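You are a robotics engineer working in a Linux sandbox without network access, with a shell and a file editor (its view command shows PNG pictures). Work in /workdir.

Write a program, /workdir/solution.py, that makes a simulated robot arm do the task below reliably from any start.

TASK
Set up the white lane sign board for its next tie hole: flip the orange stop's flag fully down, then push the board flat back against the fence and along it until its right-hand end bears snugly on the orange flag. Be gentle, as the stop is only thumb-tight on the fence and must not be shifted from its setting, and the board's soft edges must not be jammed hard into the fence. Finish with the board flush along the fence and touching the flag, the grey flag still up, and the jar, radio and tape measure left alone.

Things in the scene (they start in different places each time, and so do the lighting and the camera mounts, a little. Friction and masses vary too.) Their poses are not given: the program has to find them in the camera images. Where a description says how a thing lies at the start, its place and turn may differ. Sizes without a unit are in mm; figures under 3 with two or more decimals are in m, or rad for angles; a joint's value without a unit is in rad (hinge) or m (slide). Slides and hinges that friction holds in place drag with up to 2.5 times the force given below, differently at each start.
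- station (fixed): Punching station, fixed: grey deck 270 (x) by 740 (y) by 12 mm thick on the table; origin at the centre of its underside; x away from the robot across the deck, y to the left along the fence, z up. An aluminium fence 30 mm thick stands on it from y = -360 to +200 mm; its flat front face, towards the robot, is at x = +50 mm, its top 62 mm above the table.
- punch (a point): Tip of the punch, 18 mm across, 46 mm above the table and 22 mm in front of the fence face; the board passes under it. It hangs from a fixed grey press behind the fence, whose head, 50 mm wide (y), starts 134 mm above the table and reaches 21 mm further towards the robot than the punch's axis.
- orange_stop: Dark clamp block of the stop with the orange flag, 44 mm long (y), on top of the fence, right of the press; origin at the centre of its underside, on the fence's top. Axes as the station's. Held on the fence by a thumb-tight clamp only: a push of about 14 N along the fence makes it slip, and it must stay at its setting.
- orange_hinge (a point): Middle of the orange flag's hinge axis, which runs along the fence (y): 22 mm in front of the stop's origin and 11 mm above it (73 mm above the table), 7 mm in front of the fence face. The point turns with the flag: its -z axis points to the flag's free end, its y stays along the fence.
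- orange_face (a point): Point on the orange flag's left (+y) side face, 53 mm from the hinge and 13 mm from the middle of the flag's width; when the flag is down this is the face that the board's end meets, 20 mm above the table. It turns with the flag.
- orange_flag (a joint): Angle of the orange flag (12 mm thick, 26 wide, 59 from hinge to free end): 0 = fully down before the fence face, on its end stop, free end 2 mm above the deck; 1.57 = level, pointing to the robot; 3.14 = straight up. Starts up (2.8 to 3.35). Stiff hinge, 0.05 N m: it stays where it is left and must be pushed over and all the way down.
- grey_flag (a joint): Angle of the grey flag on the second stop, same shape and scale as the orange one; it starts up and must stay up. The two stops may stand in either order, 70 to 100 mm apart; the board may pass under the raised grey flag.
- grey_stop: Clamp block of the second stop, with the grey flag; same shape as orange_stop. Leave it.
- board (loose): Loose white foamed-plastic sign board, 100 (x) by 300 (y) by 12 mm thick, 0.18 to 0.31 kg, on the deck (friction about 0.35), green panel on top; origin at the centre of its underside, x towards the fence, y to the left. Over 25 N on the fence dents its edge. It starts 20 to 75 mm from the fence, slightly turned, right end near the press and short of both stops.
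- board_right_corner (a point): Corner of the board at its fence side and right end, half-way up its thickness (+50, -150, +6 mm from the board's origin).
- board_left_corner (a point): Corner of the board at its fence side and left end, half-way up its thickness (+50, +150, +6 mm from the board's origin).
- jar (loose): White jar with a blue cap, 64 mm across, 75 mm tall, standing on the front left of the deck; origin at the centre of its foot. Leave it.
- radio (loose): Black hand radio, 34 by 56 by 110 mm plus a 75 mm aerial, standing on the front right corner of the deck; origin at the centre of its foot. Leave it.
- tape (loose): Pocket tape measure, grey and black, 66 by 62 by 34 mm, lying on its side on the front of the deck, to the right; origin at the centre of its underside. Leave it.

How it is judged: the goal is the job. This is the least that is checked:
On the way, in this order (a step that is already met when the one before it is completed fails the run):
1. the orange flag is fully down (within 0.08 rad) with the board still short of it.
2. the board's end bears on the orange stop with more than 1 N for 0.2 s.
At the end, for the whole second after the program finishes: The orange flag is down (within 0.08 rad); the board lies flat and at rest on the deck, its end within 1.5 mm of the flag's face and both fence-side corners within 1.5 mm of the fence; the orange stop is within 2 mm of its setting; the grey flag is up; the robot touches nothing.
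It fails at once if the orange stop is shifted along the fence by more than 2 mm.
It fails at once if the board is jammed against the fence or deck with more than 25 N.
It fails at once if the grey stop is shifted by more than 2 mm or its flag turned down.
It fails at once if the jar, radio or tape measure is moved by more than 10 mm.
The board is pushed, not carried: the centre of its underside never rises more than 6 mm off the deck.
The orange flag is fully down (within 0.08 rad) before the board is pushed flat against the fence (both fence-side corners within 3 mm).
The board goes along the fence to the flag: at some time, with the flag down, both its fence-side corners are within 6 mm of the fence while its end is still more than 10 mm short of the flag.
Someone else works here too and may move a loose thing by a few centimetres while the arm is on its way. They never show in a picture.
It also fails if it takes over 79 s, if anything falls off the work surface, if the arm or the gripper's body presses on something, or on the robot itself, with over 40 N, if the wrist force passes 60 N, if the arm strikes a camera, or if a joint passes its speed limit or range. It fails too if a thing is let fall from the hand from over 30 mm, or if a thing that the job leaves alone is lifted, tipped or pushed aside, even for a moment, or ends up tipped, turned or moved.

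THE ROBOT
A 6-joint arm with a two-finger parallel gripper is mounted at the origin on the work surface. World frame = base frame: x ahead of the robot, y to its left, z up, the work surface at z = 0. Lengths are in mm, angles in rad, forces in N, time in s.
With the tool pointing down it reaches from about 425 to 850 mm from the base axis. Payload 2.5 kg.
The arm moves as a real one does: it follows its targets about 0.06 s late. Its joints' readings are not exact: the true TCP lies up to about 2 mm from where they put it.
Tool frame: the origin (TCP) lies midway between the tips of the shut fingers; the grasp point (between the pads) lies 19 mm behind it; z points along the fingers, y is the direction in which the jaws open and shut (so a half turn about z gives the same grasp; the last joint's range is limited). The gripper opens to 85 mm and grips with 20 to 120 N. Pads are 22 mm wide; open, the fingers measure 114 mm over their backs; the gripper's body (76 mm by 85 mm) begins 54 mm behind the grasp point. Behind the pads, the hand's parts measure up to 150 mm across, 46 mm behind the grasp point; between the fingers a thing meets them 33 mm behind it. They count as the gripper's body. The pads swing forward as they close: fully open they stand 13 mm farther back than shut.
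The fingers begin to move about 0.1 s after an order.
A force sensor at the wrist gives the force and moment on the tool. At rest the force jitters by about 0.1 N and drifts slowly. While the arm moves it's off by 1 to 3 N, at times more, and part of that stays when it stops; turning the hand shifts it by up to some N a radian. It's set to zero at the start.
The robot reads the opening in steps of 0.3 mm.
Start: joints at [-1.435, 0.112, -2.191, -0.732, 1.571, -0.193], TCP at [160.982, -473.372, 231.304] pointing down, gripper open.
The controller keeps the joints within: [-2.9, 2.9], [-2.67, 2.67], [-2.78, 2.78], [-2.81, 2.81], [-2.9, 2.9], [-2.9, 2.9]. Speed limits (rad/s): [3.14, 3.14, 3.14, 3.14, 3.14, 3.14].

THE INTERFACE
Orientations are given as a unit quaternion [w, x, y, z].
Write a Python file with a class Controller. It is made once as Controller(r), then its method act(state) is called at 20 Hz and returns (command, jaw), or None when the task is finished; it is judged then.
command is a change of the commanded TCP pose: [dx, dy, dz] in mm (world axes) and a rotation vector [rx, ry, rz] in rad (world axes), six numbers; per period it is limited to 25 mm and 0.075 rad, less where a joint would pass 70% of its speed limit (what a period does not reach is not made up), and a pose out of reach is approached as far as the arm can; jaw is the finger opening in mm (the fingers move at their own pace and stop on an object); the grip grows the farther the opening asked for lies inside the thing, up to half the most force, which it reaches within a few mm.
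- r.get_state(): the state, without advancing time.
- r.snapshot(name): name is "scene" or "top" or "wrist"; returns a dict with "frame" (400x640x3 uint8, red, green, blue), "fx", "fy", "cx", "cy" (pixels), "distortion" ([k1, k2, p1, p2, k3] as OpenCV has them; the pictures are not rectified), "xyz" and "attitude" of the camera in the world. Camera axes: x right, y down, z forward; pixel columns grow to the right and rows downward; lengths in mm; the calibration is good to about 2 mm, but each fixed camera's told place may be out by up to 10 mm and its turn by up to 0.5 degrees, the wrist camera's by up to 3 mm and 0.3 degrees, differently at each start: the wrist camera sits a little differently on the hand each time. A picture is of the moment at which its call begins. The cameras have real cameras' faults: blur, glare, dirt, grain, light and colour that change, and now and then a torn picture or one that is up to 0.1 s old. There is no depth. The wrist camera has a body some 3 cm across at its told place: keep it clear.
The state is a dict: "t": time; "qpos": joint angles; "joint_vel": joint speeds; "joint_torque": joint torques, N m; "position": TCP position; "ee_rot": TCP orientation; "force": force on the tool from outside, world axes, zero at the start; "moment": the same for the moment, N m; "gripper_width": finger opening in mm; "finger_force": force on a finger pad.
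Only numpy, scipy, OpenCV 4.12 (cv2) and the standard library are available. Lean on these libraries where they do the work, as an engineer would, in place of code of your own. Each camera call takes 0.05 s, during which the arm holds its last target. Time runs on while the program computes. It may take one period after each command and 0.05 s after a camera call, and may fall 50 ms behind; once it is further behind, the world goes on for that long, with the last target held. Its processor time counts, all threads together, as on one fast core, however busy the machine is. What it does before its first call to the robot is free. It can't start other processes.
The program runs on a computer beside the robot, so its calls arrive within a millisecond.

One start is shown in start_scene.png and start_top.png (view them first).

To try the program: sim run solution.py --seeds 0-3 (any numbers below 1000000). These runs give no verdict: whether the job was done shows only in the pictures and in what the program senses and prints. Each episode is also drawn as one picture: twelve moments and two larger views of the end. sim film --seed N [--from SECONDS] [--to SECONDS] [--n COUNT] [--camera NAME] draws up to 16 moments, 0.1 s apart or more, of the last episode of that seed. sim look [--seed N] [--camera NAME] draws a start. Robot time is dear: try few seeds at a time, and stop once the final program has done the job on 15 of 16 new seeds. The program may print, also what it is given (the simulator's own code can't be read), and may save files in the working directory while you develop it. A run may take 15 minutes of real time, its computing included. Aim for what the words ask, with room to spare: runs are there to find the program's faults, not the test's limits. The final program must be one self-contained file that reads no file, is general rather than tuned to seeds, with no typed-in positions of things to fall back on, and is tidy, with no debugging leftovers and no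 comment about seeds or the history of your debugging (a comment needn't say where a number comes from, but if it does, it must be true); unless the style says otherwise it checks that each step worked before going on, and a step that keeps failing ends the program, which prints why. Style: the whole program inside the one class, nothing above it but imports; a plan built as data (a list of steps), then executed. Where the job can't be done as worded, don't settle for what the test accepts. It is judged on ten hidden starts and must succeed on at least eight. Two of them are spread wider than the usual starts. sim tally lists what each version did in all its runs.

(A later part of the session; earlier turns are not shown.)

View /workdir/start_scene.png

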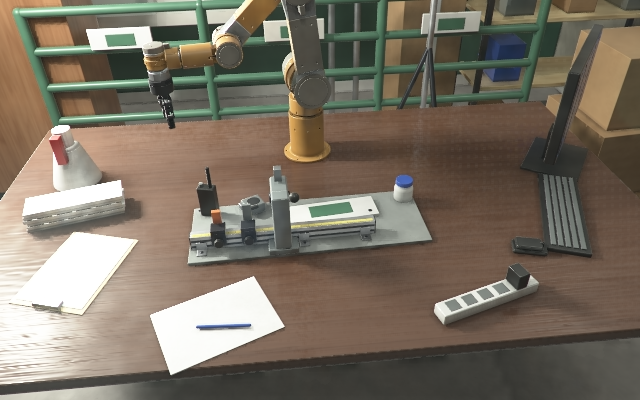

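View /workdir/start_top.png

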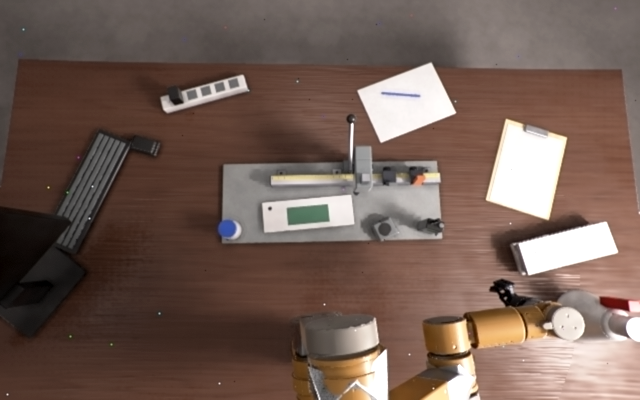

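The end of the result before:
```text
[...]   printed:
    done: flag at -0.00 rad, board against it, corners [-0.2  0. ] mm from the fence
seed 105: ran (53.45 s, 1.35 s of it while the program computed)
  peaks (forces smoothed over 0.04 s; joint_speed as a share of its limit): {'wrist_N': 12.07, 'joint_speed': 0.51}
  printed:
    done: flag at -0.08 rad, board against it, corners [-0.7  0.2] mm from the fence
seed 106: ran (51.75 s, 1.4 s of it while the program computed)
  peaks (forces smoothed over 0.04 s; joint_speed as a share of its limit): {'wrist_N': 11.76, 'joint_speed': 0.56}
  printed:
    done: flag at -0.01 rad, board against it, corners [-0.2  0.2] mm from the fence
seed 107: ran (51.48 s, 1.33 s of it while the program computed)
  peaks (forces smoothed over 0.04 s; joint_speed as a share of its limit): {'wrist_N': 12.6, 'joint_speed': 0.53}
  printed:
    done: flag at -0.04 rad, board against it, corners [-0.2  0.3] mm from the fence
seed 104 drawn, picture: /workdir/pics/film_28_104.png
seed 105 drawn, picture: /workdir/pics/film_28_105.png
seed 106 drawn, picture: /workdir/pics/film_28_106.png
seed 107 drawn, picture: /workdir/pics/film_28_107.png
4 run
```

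```bash
cd /workdir; sim run dbg.py --seeds 102 | grep -v "^    [0-9]"; cat > fl.py <<'E'
from t import *
import cv2,itertools,os
ims=[]
for f in sorted(glob.glob('d/run_*'),key=os.path.getmtime)[::-1][:12]:
    log,shots=pickle.load(open(f,'rb'))
    tt,step,name,s,S,h,r=[x for x in shots if x[2]=='_see_flag'][-1]
    c=Controller(Rb()); c.station=S; c.hinge=h; r=c._see_flag(s)
    box=list(itertools.product(c.FLAG_REACH,(-6,6),(-13,13)))
    p=c._project(s,c._to_world(c._on_flag(c._flag_y(),0,box))); o=p.mean(0).astype(int)-40
    im=cv2.resize(s['frame'][o[1]:o[1]+80,o[0]:o[0]+80,::-1],None,fx=5,fy=5,interpolation=2)
    for q in p: cv2.circle(im,tuple(((q-o+.5)*5).astype(int)),2,(0,255,0),-1)
    for q in c._project(s,c._to_world(c._on_flag(*r,box))): cv2.circle(im,tuple(((q-o+.5)*5).astype(int)),2,(255,0,0),-1)
    cv2.putText(im,'%s %.3f'%(f[6:11],r[1]),(5,20),0,.6,(0,255,255)); ims.append(im)
cv2.imwrite('m.png',np.vstack([np.hstack(ims[i:i+4]) for i in (0,4,8)]))
E
python3 fl.py
```

View /workdir/m.png

```text
seed 102: ran (52.57 s, 1.52 s of it while the program computed)
  peaks (forces smoothed over 0.04 s; joint_speed as a share of its limit): {'wrist_N': 11.81, 'joint_speed': 0.44}
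  printed:
         _see_deck [498.87  -61.868  -0.038] 2 board0 [-35.471  96.729   0.012]
         _see_deck_close [486.67  -70.736  -0.037] 2 
         _see_flag [-279.804    3.131] 2 
         touch flag's end stop: at 1.2 base 2.2 peak 10.8 after -0.1
         _see_flag [-277.262   -0.121] 2 
         _see_board [-33.982 100.465   0.015] 2 gaps [31.683 36.292] flag 217.3
         _see_board [-33.486 100.497   0.016] 2 gaps [31.059 35.927] flag 217.3
         touch fence: at 0.1 base 1.2 peak 7.3 after 0.5
         _see_board [ 0.966 99.938  0.001] 2 gaps [-1.19  -0.741] flag 216.8
         _see_board [  2.079 102.276   0.001] 2 gaps [-2.178 -1.98 ] flag 219.1
         touch flag: at -0.1 base 1.7 peak 6.0 after 0.1
         _see_board [   1.429 -114.132    0.002] 2 gaps [-1.743 -1.115] flag 2.7
    done: flag at -0.12 rad, board against it, corners [-1.7 -1.1] mm from the fence
    q3 range -2.65 -1.58 slide F [-2.7 -1.5 -1.1] [0.8 5.7 2.1]
    log 32453
seed 102 drawn, picture: /workdir/pics/film_29_102.png
1 run
```

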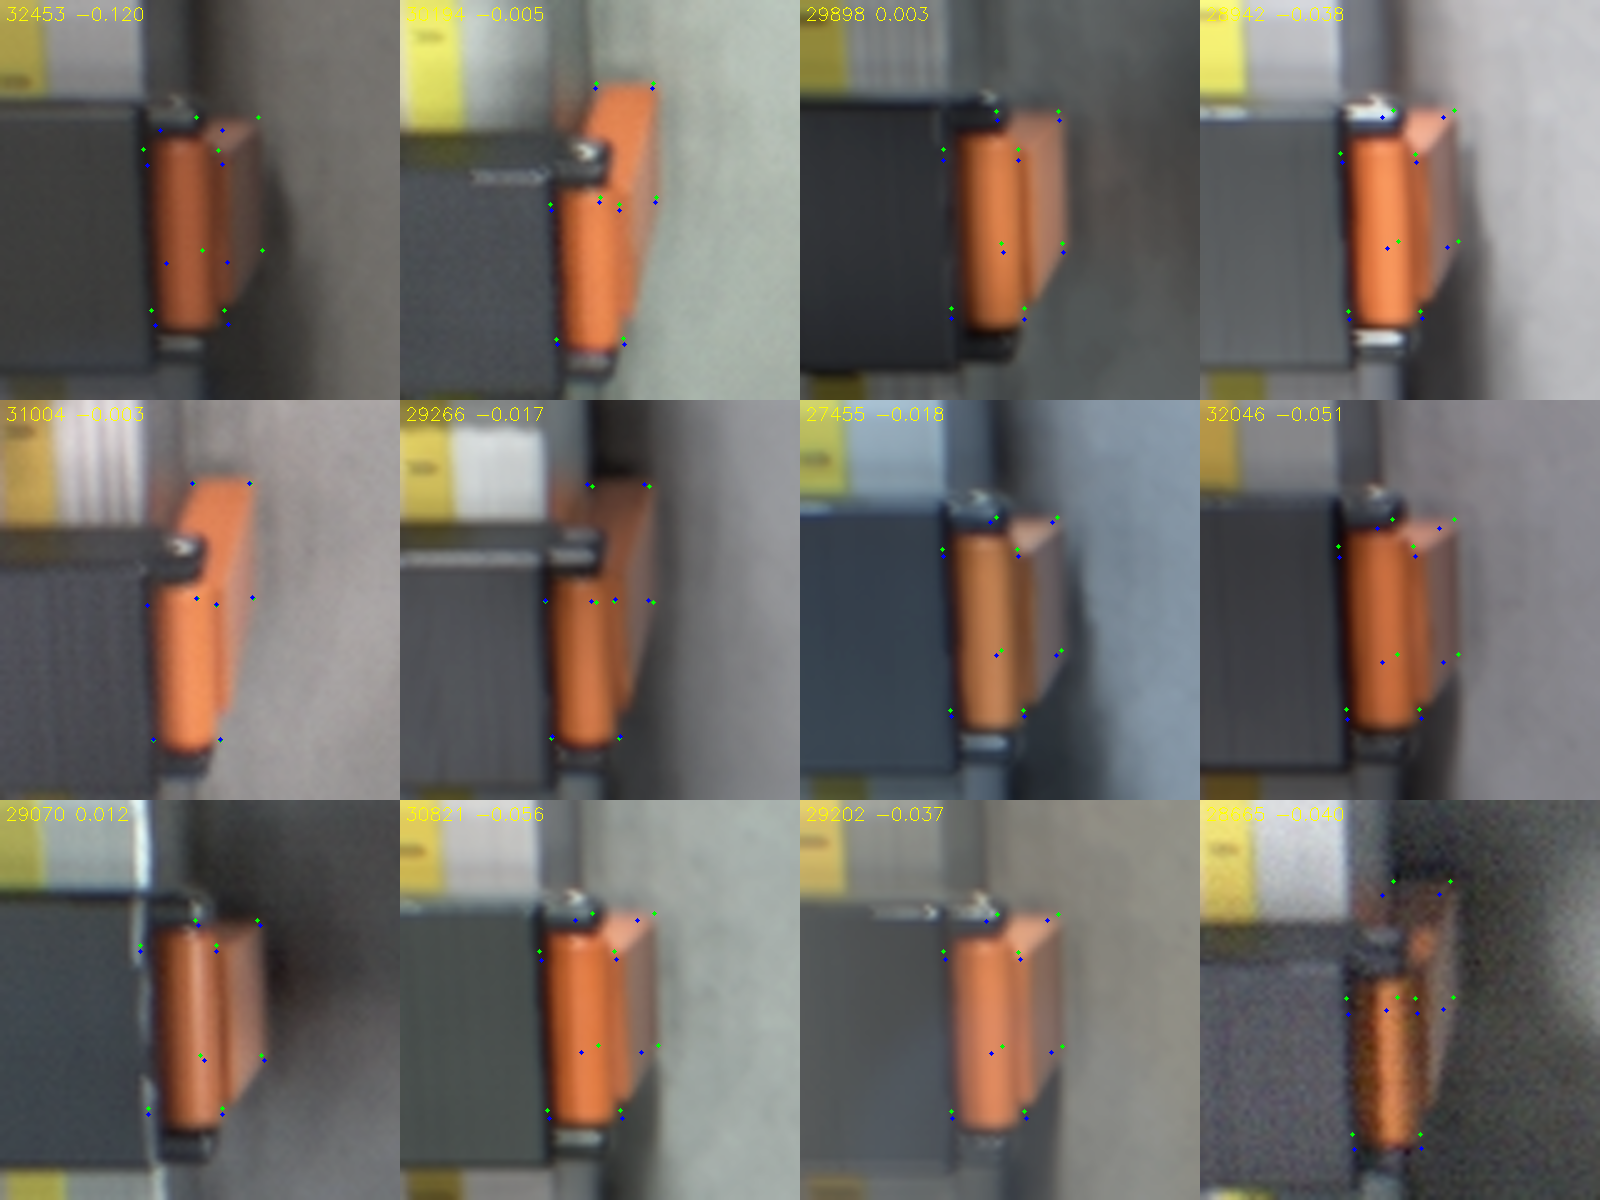

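```bash
cd /workdir; python3 - <<'E'
from t import *
src=open('solution.py').read()
runs=[pickle.load(open(f,'rb'))[1] for f in sorted(glob.glob('d/run_*'))]
for k in (0.5,0.3,0.22,0.15):
    ns={}; exec(src.replace("background + 0.5 * (peak","background + %g * (peak"%k),ns); A=[]
    for shots in runs:
        fl=[x for x in shots if x[2]=='_see_flag']; o=[]
        for x in (fl[0],fl[-1]):
            c=ns['Controller'](Rb()); c.station=x[4]; r=c._see_flag(x[3]); o+=list(r) if r is not None else [np.nan]*2
        A.append(o)
    A=np.array(A)
    if k==.5: B=A
    print(k,'down',A[:,3].round(3),'\n   up dy',(A-B)[:,0].round(1),'da',abs(A-B)[:,1].max().round(3))
E
```

```text
0.5 down [-0.018 -0.04  -0.038  0.012 -0.037 -0.017  0.026 -0.011  0.003 -0.005
 -0.056 -0.003 -0.051 -0.12 ] 
   up dy [0. 0. 0. 0. 0. 0. 0. 0. 0. 0. 0. 0. 0. 0.] da 0.0
0.3 down [ 0.02   0.001  0.001  0.108 -0.006  0.025  0.034  0.013  0.026  0.01
 -0.009  0.021  0.009 -0.016] 
   up dy [0.  0.4 0.2 0.2 0.4 0.  0.2 0.7 0.2 0.1 nan 1.5 0.2 0.3] da nan
0.22 down [0.029 0.031 0.019 0.177 0.01  2.99  0.038 0.024 0.04  0.03  0.004 0.027
 2.988 0.004] 
   up dy [0.1 nan 0.4 1.1 0.6 0.2 0.4 nan 0.2 0.2 nan nan 0.3 0.3] da nan
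0.15 down [0.042 0.04  2.99  0.288 0.019 2.995 3.083 2.991 0.201 2.986 0.017 2.989
 2.984 0.014] 
   up dy [0.1 nan 1.4 nan nan 0.1 0.4 nan 0.4 0.3 nan nan nan 0.4] da nan
```

```bash
cd /workdir; sim run solution.py --seeds 108-111 | grep -v drawn; sim run solution.py --seeds 112-115 | grep -v drawn
for s in $(seq 100 115); do p=$(sim film --seed $s --from 0 --to 79 --n 2 --camera scene | awk '{print $2}'); cp $p d/ba_$s.png; done; python3 -c "
import cv2; print(cv2.imread('d/ba_100.png').shape)"
```

```text
seed 108: ran (53.59 s, 1.44 s of it while the program computed)
  peaks (forces smoothed over 0.04 s; joint_speed as a share of its limit): {'wrist_N': 11.69, 'joint_speed': 0.48}
  printed:
    done: flag at -0.05 rad, board against it, corners [-1.2 -0.6] mm from the fence
seed 109: ran (51.31 s, 1.41 s of it while the program computed)
  peaks (forces smoothed over 0.04 s; joint_speed as a share of its limit): {'wrist_N': 12.3, 'joint_speed': 0.52}
  printed:
    done: flag at 0.01 rad, board against it, corners [0.2 0.2] mm from the fence
seed 110: ran (52.15 s, 1.35 s of it while the program computed)
  peaks (forces smoothed over 0.04 s; joint_speed as a share of its limit): {'wrist_N': 11.84, 'joint_speed': 0.54}
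  printed:
    done: flag at -0.01 rad, board against it, corners [-0.5 -0.1] mm from the fence
seed 111: ran (51.28 s, 1.43 s of it while the program computed)
  peaks (forces smoothed over 0.04 s; joint_speed as a share of its limit): {'wrist_N': 13.4, 'joint_speed': 0.46}
  printed:
    done: flag at -0.03 rad, board against it, corners [-0.7 -0.5] mm from the fence
4 run
seed 112: ran (51.67 s, 1.42 s of it while the program computed)
  peaks (forces smoothed over 0.04 s; joint_speed as a share of its limit): {'wrist_N': 12.51, 'joint_speed': 0.7}
  printed:
    done: flag at -0.06 rad, board against it, corners [-0.4  0.1] mm from the fence
seed 113: ran (51.77 s, 1.37 s of it while the program computed)
  peaks (forces smoothed over 0.04 s; joint_speed as a share of its limit): {'wrist_N': 13.45, 'joint_speed': 0.42}
  printed:
    done: flag at -0.03 rad, board against it, corners [ 0.1 -0.3] mm from the fence
seed 114: ran (9.4 s, 0.3 s of it while the program computed)
  peaks (forces smoothed over 0.04 s; joint_speed as a share of its limit): {'wrist_N': 1.11, 'joint_speed': 0.25}
  printed:
    step 'find flag' failed: no steady reading from the wrist camera
    step 'find flag' failed: no steady reading from the wrist camera
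    step 'find flag' failed: no steady reading from the wrist camera
    stopped at step 'find flag' after 3 failure(s): no steady reading from the wrist camera
seed 115: ran (51.63 s, 1.38 s of it while the program computed)
  peaks (forces smoothed over 0.04 s; joint_speed as a share of its limit): {'wrist_N': 13.31, 'joint_speed': 0.45}
  printed:
    done: flag at -0.03 rad, board against it, corners [-1.3 -0.9] mm from the fence
4 run
(450, 1200, 3)
```

```bash
cd /workdir; sim run dbg.py --seeds 114 | cut -c1-260; python3 - <<'E'
from t import *
import cv2,os
f=max(glob.glob('d/run_*'),key=os.path.getmtime); print(f)
log,shots=pickle.load(open(f,'rb'))
cv2.imwrite('m.png',np.hstack([cv2.resize(s[3]['frame'][...,::-1],None,fx=1.5,fy=1.5) for s in (shots[1],shots[-1])]))
rows=[]
for s in range(100,116):
    im=cv2.imread(f'd/ba_{s}.png'); a,b=im[170:340,120:470],im[170:340,720:1070]
    d=cv2.absdiff(cv2.GaussianBlur(a,(0,0),1),cv2.GaussianBlur(b,(0,0),1)); b=b.copy(); cv2.putText(b,str(s),(3,14),0,.5,(0,255,255)); rows.append(np.hstack([b,cv2.multiply(d,(3,3,3,3))]))
cv2.imwrite('m2.png',cv2.resize(np.vstack([np.hstack(rows[i:i+2]) for i in range(0,16,2)]),None,fx=1.3,fy=1.3))
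E
```

View /workdir/m.png

View /workdir/m2.png

```text
seed 114: ran (9.41 s, 0.41 s of it while the program computed)
  peaks (forces smoothed over 0.04 s; joint_speed as a share of its limit): {'wrist_N': 1.11, 'joint_speed': 0.25}
  printed:
    0.0 find station
         _see_deck [ 511.772 -120.912    0.042] 2 board0 [-54.199 104.633  -0.133]
    0.5 go to stops
         _see_deck_close [ 481.744 -112.097    0.044] 2 
    3.8 find flag
         _see_fence [ 490.071 -110.368    0.025] 2 
         _see_flag [None, None, None, None, None, None]
    step 'find flag' failed: no steady reading from the wrist camera
    5.4 find flag
         _see_flag [None, None, None, None, None, None]
    step 'find flag' failed: no steady reading from the wrist camera
    6.8 find flag
         _see_flag [None, None, None, None, None, None]
    step 'find flag' failed: no steady reading from the wrist camera
    stopped at step 'find flag' after 3 failure(s): no steady reading from the wrist camera
    q3 range -2.19 -1.56 slide F [0 0 0] [0 0 0]
    log 30048
seed 114 drawn, picture: /workdir/pics/film_38_114.png
1 run
d/run_30048.pkl
```

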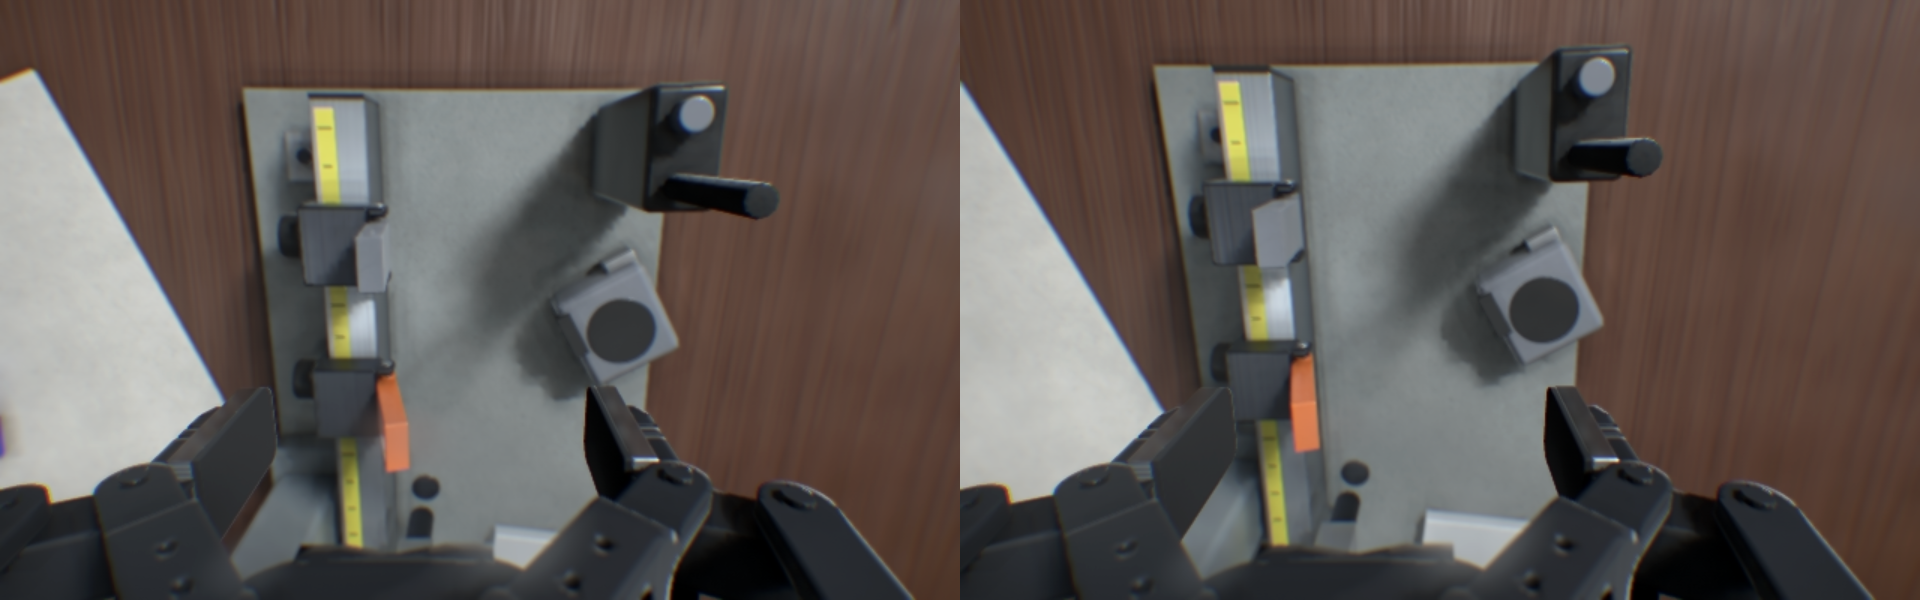

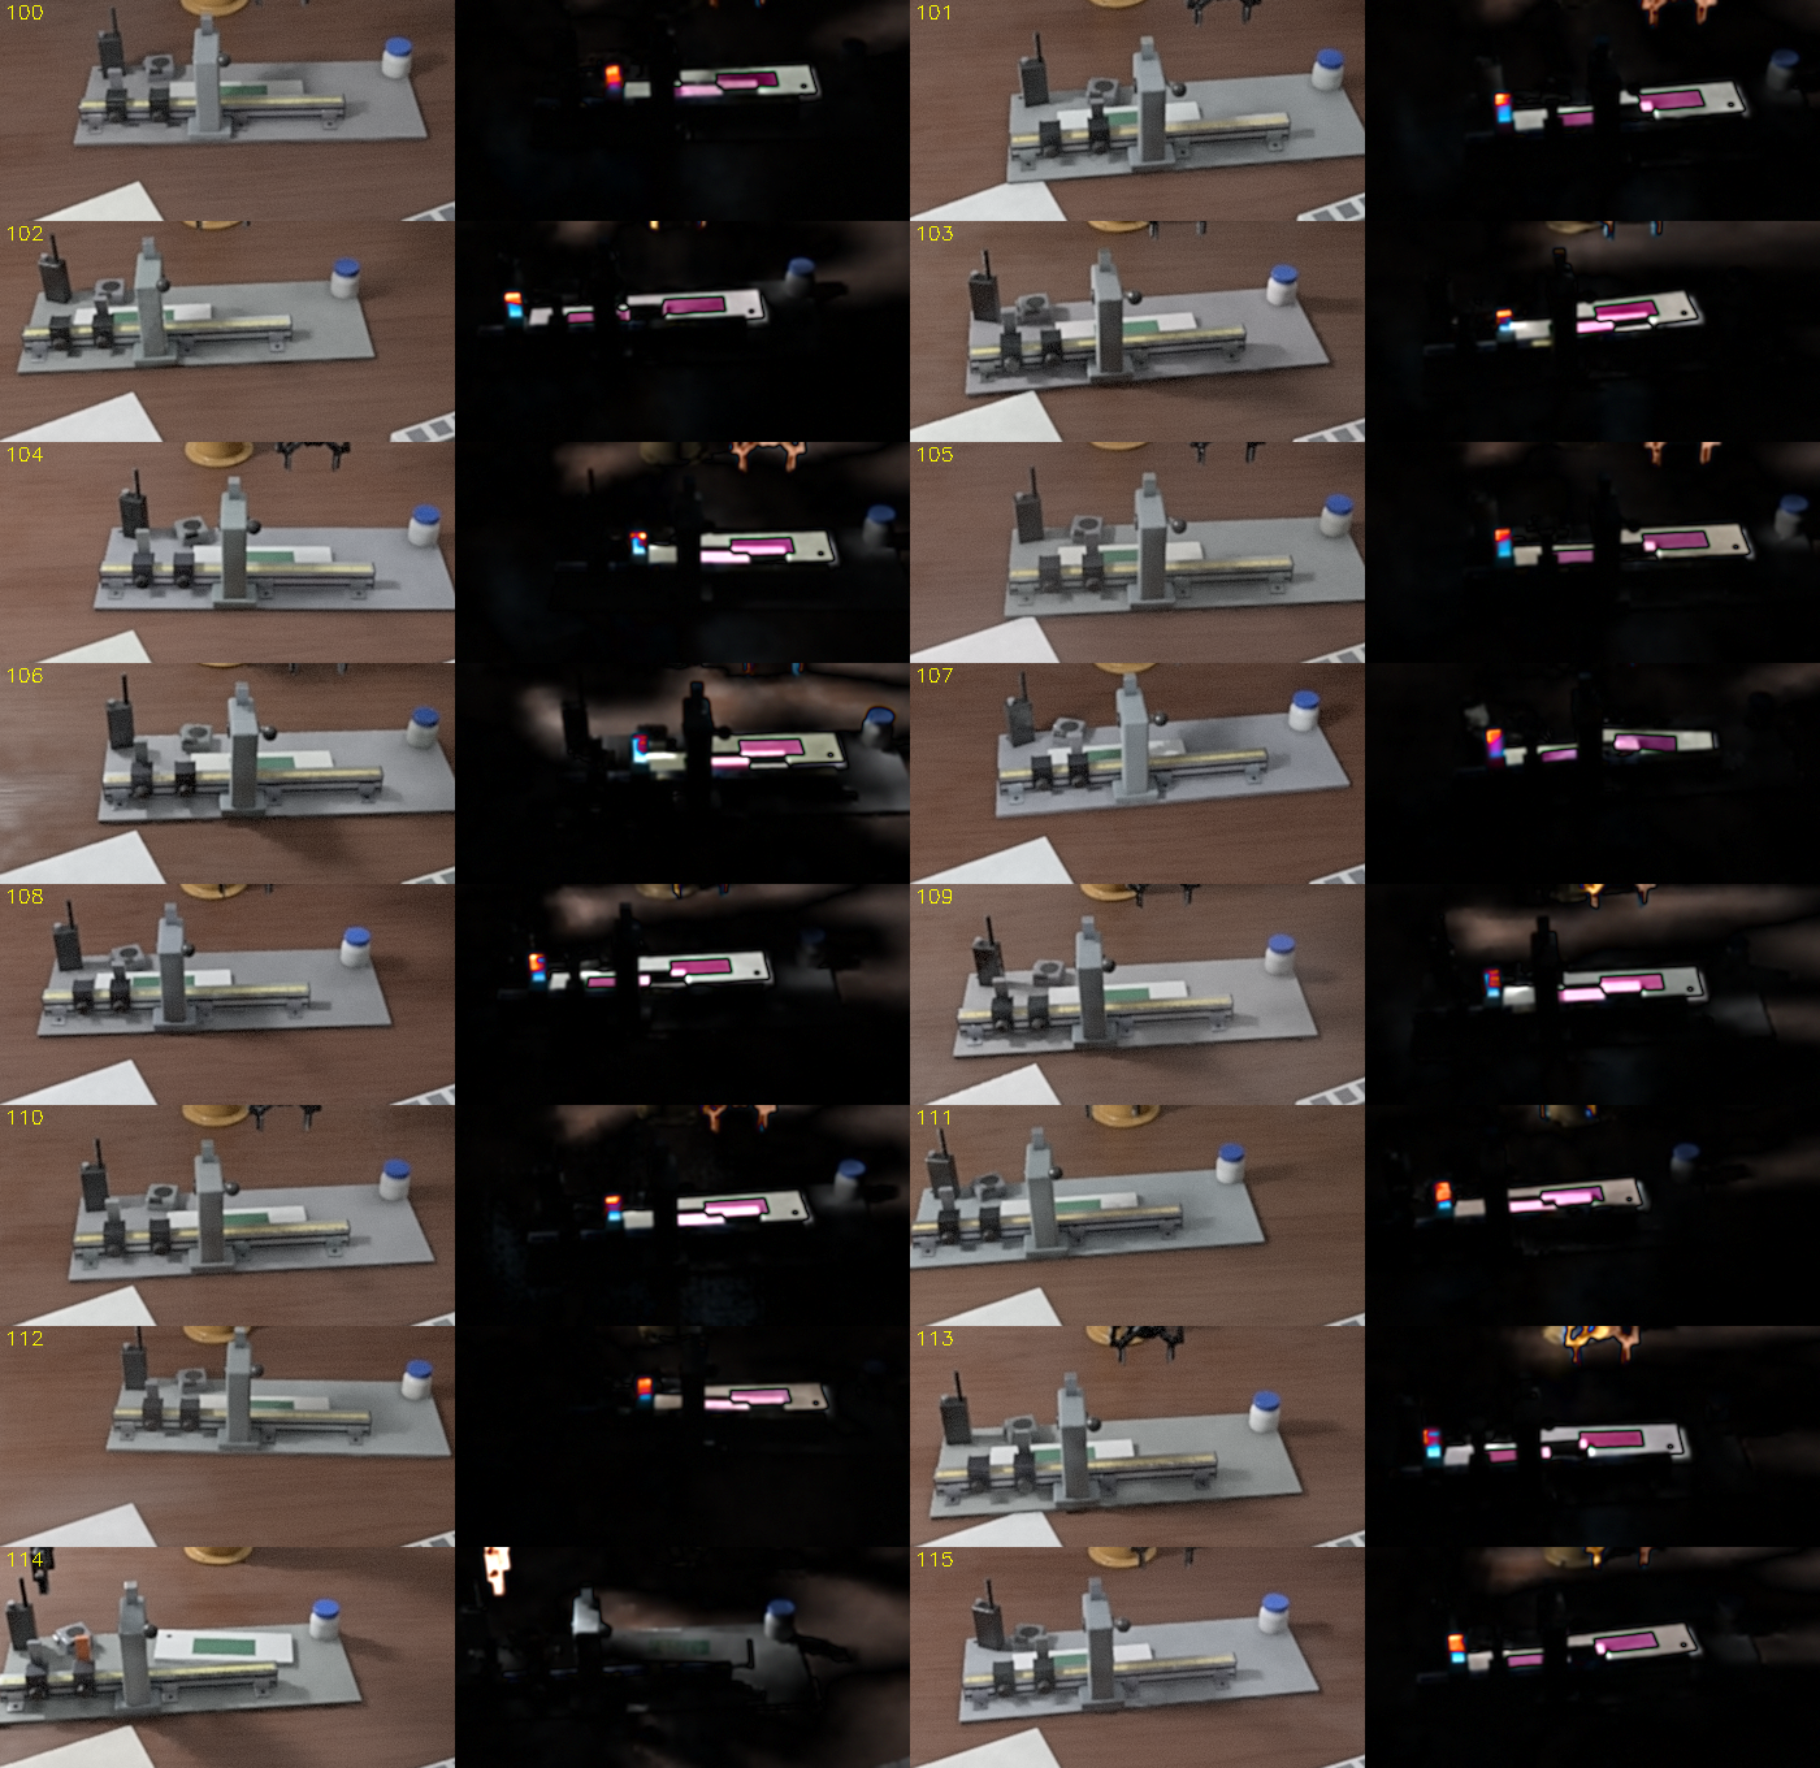

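```bash
cd /workdir; python3 - <<'E'
from ed import *
between("    def _see_deck_close","    def _see_board","")
rep('''        yield from self._move([*self.FLAG_VIEW, self.VIEW_Z], self._attitude(self.FLIP_YAW), self.FAST)
        yield from self._settle()
        self.station = yield from self._measure("wrist", self._see_deck_close, (2.0, 2.0, 0.01))
''','')
rep('("go to stops", self._go_to_stops, "find station")','("go to stops", self._go_to_stops, "go to stops")')
rep("np.arange(-22.0, 22.0, cell)","np.arange(-40.0, 40.0, cell)")
rep("PRESS_CLEAR_Y = 0.0 ","PRESS_CLEAR_Y = 10.0")
rep('''        yield from self._move([*self.FLAG_VIEW, self.VIEW_Z], self._attitude(self.FLIP_YAW), self.FAST)
        yield from self._settle()
''','''        yield from self._view_from(self.FLAG_VIEW, self._attitude(self.FLIP_YAW))
''')
rep('''        yield from self._move([*self.BOARD_VIEW, self.VIEW_Z], self._attitude(), self.FAST)
        yield from self._settle()
''','''        yield from self._view_from(self.BOARD_VIEW, self._attitude())
''')
rep('''    def _land(self''','''    def _view_from(self, place, attitude):
        """Comes to rest at a viewpoint, a little aside after a failure in case glare or dirt caused it."""
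        aside = self.VIEW_SHIFTS[sum(self.failures.values()) % len(self.VIEW_SHIFTS)]
        yield from self._move([place[0], place[1] + aside, self.VIEW_Z], attitude, self.FAST)
        yield from self._settle()

    def _land(self''')
rep("    TRAVEL_Z, VIEW_Z,","    VIEW_SHIFTS = (0.0, 20.0, -15.0)\n    TRAVEL_Z, VIEW_Z,")
rep("        failures = dict.fromkeys(names, 0)\n","")
rep("        self.commands = self._execute()","        self.failures = {name: 0 for name, _, _ in self.plan}\n        self.commands = self._execute()")
rep("names = [name for name, _, _ in self.plan]","names = list(self.failures)")
import ed
ed.s=ed.s.replace(" failures[name]"," self.failures[name]").replace("{failures[name]}","{self.failures[name]}")
rep("TURNING, ACCELERATION = 1.1, 750.0","TURNING, ACCELERATION = 1.1, 650.0")
save()
E
python3 - <<'E'
from t import *
src=open('solution.py').read().replace("        clear = strength >","        self.dbg=np.sort(strength)[-20],np.sort(strength)[-40]\n        clear = strength >")
ns={}; exec(src,ns)
for f in sorted(glob.glob('d/run_*')):
    shots=pickle.load(open(f,'rb'))[1]; S0=shots[0][6]; o=[]
    fe=[x for x in shots if x[2]=='_see_fence']
    for x in (fe[0],fe[-1]):
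        c=ns['Controller'](Rb()); c.station=S0; r=c._see_fence(x[3]); true=c.dbg; dev=[]; false=[]
        for dx in (-24,24): c.station=r+[dx,0,.01]; q=c._see_fence(x[3]); dev.append(abs(q[0]-r[0]))
        for dx in (-48,50): c.station=r+[dx,0,0]; q=c._see_fence(x[3]); false.append((round(c.dbg[0],3),q is not None))
        o.append('d %.1f true %.3f %.3f dev %.1f false %s'%(r[0]-x[6][0],*true,max(dev),[(float(a),b) for a,b in false]))
    c.station=S0; c.station=c._see_fence(fe[0][3])
    print(f[6:11],c._see_flag([x for x in shots if x[2]=='_see_flag'][0][3]),' | '.join(o))
E
```

```text
27455 [-274.755    3.074] d -0.2 true 0.202 0.191 dev 0.1 false [(0.039, False), (0.065, True)] | d -0.3 true 0.193 0.185 dev 0.1 false [(0.065, True), (0.016, False)]
28665 [-184.527    3.385] d -0.1 true 0.131 0.124 dev 0.1 false [(0.031, False), (0.046, False)] | d -0.1 true 0.133 0.129 dev 0.0 false [(0.056, True), (0.012, False)]
28942 [-272.292    3.25 ] d 0.3 true 0.151 0.146 dev 0.1 false [(0.031, True), (0.067, True)] | d 0.2 true 0.154 0.152 dev 0.2 false [(0.057, True), (0.005, False)]
29070 [-294.832    3.261] d -0.7 true 0.167 0.162 dev 0.3 false [(0.038, True), (0.055, False)] | d -0.8 true 0.170 0.168 dev 0.3 false [(0.09, False), (0.035, False)]
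29202 [-274.149    3.209] d -0.1 true 0.092 0.083 dev 0.2 false [(0.024, True), (0.032, True)] | d -0.1 true 0.097 0.092 dev 0.2 false [(0.045, True), (0.009, False)]
29266 [-184.164    2.929] d 0.5 true 0.142 0.127 dev 0.1 false [(0.035, False), (0.062, True)] | d 0.5 true 0.131 0.129 dev 0.1 false [(0.063, True), (0.006, False)]
29628 [-265.731    2.847] d -0.0 true 0.131 0.128 dev 0.3 false [(0.034, False), (0.032, False)] | d 0.0 true 0.127 0.125 dev 0.2 false [(0.045, True), (0.004, False)]
29661 [-193.322    3.384] d -0.0 true 0.108 0.103 dev 0.0 false [(0.053, False), (0.045, True)] | d -0.0 true 0.122 0.115 dev 0.1 false [(0.066, True), (0.044, True)]
29898 [-280.831    2.958] d 0.4 true 0.155 0.151 dev 0.2 false [(0.031, False), (0.053, True)] | d 0.4 true 0.171 0.159 dev 0.1 false [(0.074, False), (0.056, False)]
30048 [-178.485    2.913] d 33.2 true 0.184 0.179 dev 0.1 false [(0.048, True), (0.063, True)] | d 34.5 true 0.185 0.179 dev 0.1 false [(0.045, True), (0.06, True)]
30194 [-181.717    2.982] d -0.4 true 0.167 0.162 dev 0.3 false [(0.037, True), (0.056, False)] | d -0.3 true 0.169 0.166 dev 0.2 false [(0.079, True), (0.032, False)]
30821 [-277.221    3.276] d 0.2 true 0.130 0.124 dev 0.2 false [(0.034, False), (0.052, False)] | d 0.2 true 0.124 0.122 dev 0.2 false [(0.06, True), (0.011, False)]
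31004 [-187.863    3.31 ] d -0.2 true 0.094 0.085 dev 0.1 false [(0.036, False), (0.046, True)] | d -0.2 true 0.095 0.087 dev 0.1 false [(0.061, True), (0.038, True)]
32046 [-274.608    3.161] d 0.2 true 0.102 0.098 dev 0.1 false [(0.026, False), (0.06, True)] | d 0.2 true 0.102 0.100 dev 0.0 false [(0.053, True), (0.007, False)]
32453 [-289.121    3.129] d 0.4 true 0.126 0.123 dev 0.1 false [(0.025, False), (0.03, True)] | d 0.4 true 0.133 0.119 dev 0.1 false [(0.041, True), (0.003, False)]
```

```bash
cd /workdir; sim run solution.py --seeds 114 | grep -v drawn; sim run solution.py --seeds 200-203 | grep -v drawn; sim run solution.py --seeds 204-207 | grep -v drawn
```

```text
seed 114: ran (42.07 s, 1.72 s of it while the program computed)
  peaks (forces smoothed over 0.04 s; joint_speed as a share of its limit): {'wrist_N': 12.54, 'joint_speed': 0.41}
  printed:
    step 'push to fence' failed: the board has been moved
    step 'push to fence' failed: the board has been moved
    step 'push to fence' failed: the board has been moved
    stopped at step 'push to fence' after 3 failure(s): the board has been moved
1 run
seed 200: ran (51.85 s, 1.35 s of it while the program computed)
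  peaks (forces smoothed over 0.04 s; joint_speed as a share of its limit): {'wrist_N': 12.8, 'joint_speed': 0.46}
  printed:
    done: flag at -0.01 rad, board against it, corners [-0.5 -0. ] mm from the fence
seed 201: ran (51.19 s, 1.29 s of it while the program computed)
  peaks (forces smoothed over 0.04 s; joint_speed as a share of its limit): {'wrist_N': 11.44, 'joint_speed': 0.46}
  printed:
    done: flag at -0.00 rad, board against it, corners [-0.8 -0.3] mm from the fence
seed 202: ran (54.16 s, 1.36 s of it while the program computed)
  peaks (forces smoothed over 0.04 s; joint_speed as a share of its limit): {'wrist_N': 12.18, 'joint_speed': 0.56}
  printed:
    done: flag at -0.03 rad, board against it, corners [-0.3 -0.4] mm from the fence
seed 203: ran (51.72 s, 1.37 s of it while the program computed)
  peaks (forces smoothed over 0.04 s; joint_speed as a share of its limit): {'wrist_N': 12.45, 'joint_speed': 0.49}
  printed:
    done: flag at -0.03 rad, board against it, corners [-1.1 -0.8] mm from the fence
4 run
seed 204: ran (52.25 s, 1.35 s of it while the program computed)
  peaks (forces smoothed over 0.04 s; joint_speed as a share of its limit): {'wrist_N': 10.75, 'joint_speed': 0.5}
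  printed:
    done: flag at -0.02 rad, board against it, corners [-0.7 -0.5] mm from the fence
seed 205: ran (50.31 s, 1.41 s of it while the program computed)
  peaks (forces smoothed over 0.04 s; joint_speed as a share of its limit): {'wrist_N': 9.98, 'joint_speed': 0.5}
  printed:
    done: flag at -0.01 rad, board against it, corners [-0.2 -0.1] mm from the fence
seed 206: ran (52.28 s, 1.33 s of it while the program computed)
  peaks (forces smoothed over 0.04 s; joint_speed as a share of its limit): {'wrist_N': 13.61, 'joint_speed': 0.49}
  printed:
    done: flag at -0.04 rad, board against it, corners [-1.4 -0.7] mm from the fence
seed 207: ran (51.0 s, 1.3 s of it while the program computed)
  peaks (forces smoothed over 0.04 s; joint_speed as a share of its limit): {'wrist_N': 11.22, 'joint_speed': 0.47}
  printed:
    done: flag at -0.14 rad, board against it, corners [-0.5 -0.1] mm from the fence
4 run
```

```bash
cd /workdir; sim run dbg.py --seeds 114 | cut -c1-200; python3 pl.py 30048
```

View /workdir/m2.png

```text
seed 114: ran (42.09 s, 1.84 s of it while the program computed)
  peaks (forces smoothed over 0.04 s; joint_speed as a share of its limit): {'wrist_N': 12.58, 'joint_speed': 0.41}
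  printed:
    0.0 find station
         _see_deck [ 511.772 -120.912    0.042] 2 board0 [-54.199 104.633  -0.133]
    0.5 go to stops
    2.6 find flag
         _see_fence [ 522.983 -120.378    0.042] 2 
         _see_flag [-177.833    2.913] 2 
    4.1 flip flag
         touch flag's end stop: at 0.7 base 2.8 peak 11.6 after 0.3
    15.0 check flag
         _see_flag [-177.376   -0.01 ] 2 
    17.7 go to board
    20.7 find board
         _see_board [-54.088 115.524  -0.134] 2 gaps [74.554 34.515] flag 130.3
    22.5 push to fence
         _see_board [-77.445 116.497   0.002] 2 gaps [77.124 77.767] flag 131.3
    step 'push to fence' failed: the board has been moved
    27.2 find board
         _see_board [-54.01  115.641  -0.135] 2 gaps [74.584 34.339] flag 130.4
    29.2 push to fence
         _see_board [-77.431 116.535   0.002] 3 gaps [77.171 77.691] flag 131.3
    step 'push to fence' failed: the board has been moved
    34.1 find board
         _see_board [-54.086 115.484  -0.134] 2 gaps [74.529 34.536] flag 130.2
    36.1 push to fence
         _see_board [-77.488 116.447   0.002] 2 gaps [77.144 77.834] flag 131.2
    step 'push to fence' failed: the board has been moved
    stopped at step 'push to fence' after 3 failure(s): the board has been moved
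    q3 range -2.66 -1.52 slide F [0 0 0] [0 0 0]
    log 30048
seed 114 drawn, picture: /workdir/pics/film_48_114.png
1 run
```

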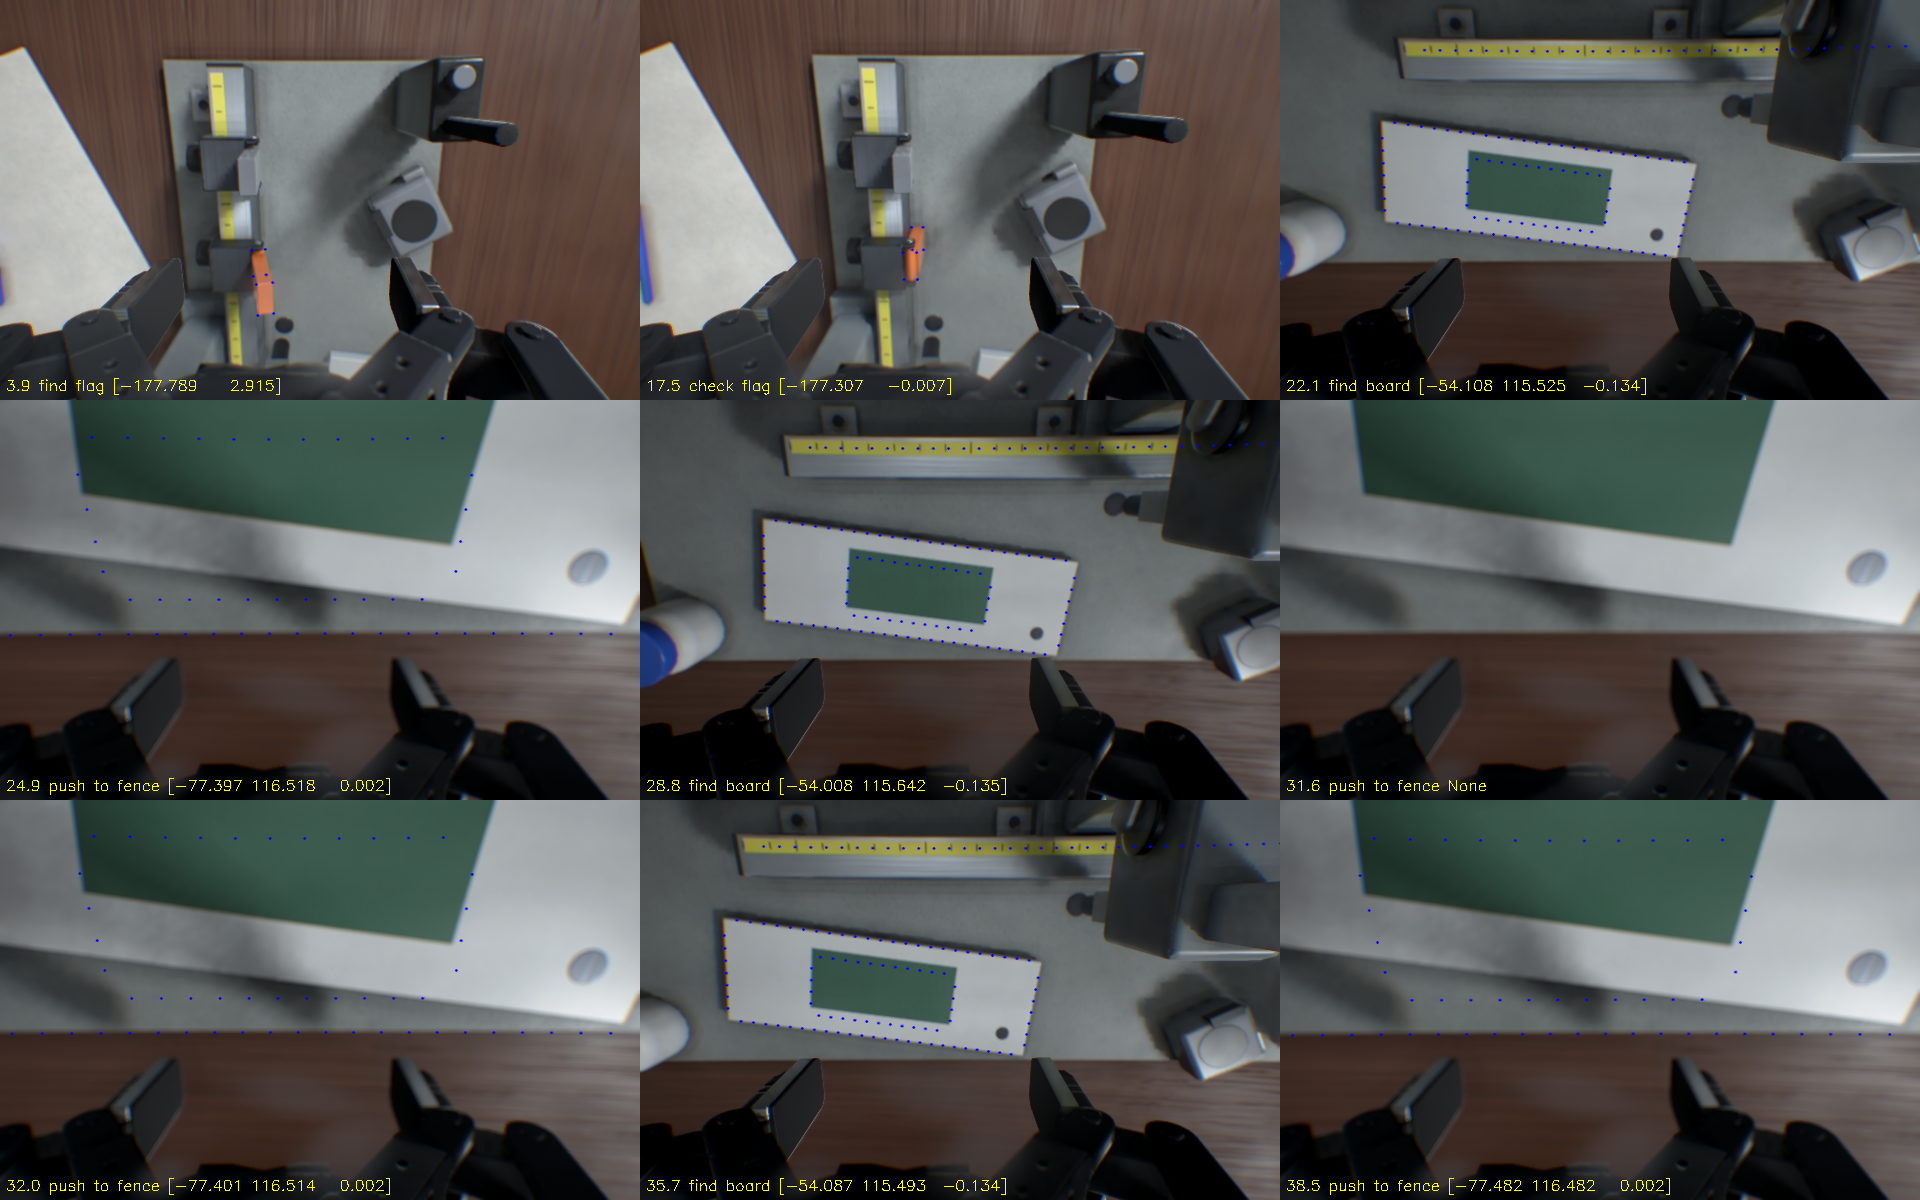

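```bash
cd /workdir; for s in $(seq 300 359); do p=$(sim look --seed $s --camera top | awk '{print $2}'); cp $p d/lk_$s.png; done; python3 -c "
import cv2,numpy as np
ims=[]
for s in range(300,360):
    im=cv2.imread(f'd/lk_{s}.png')[130:300,165:485].copy(); cv2.putText(im,str(s),(3,14),0,.5,(0,255,255)); ims.append(im)
cv2.imwrite('m.png',np.vstack([np.hstack(ims[i:i+6]) for i in range(0,60,6)]))"
```

View /workdir/m.png

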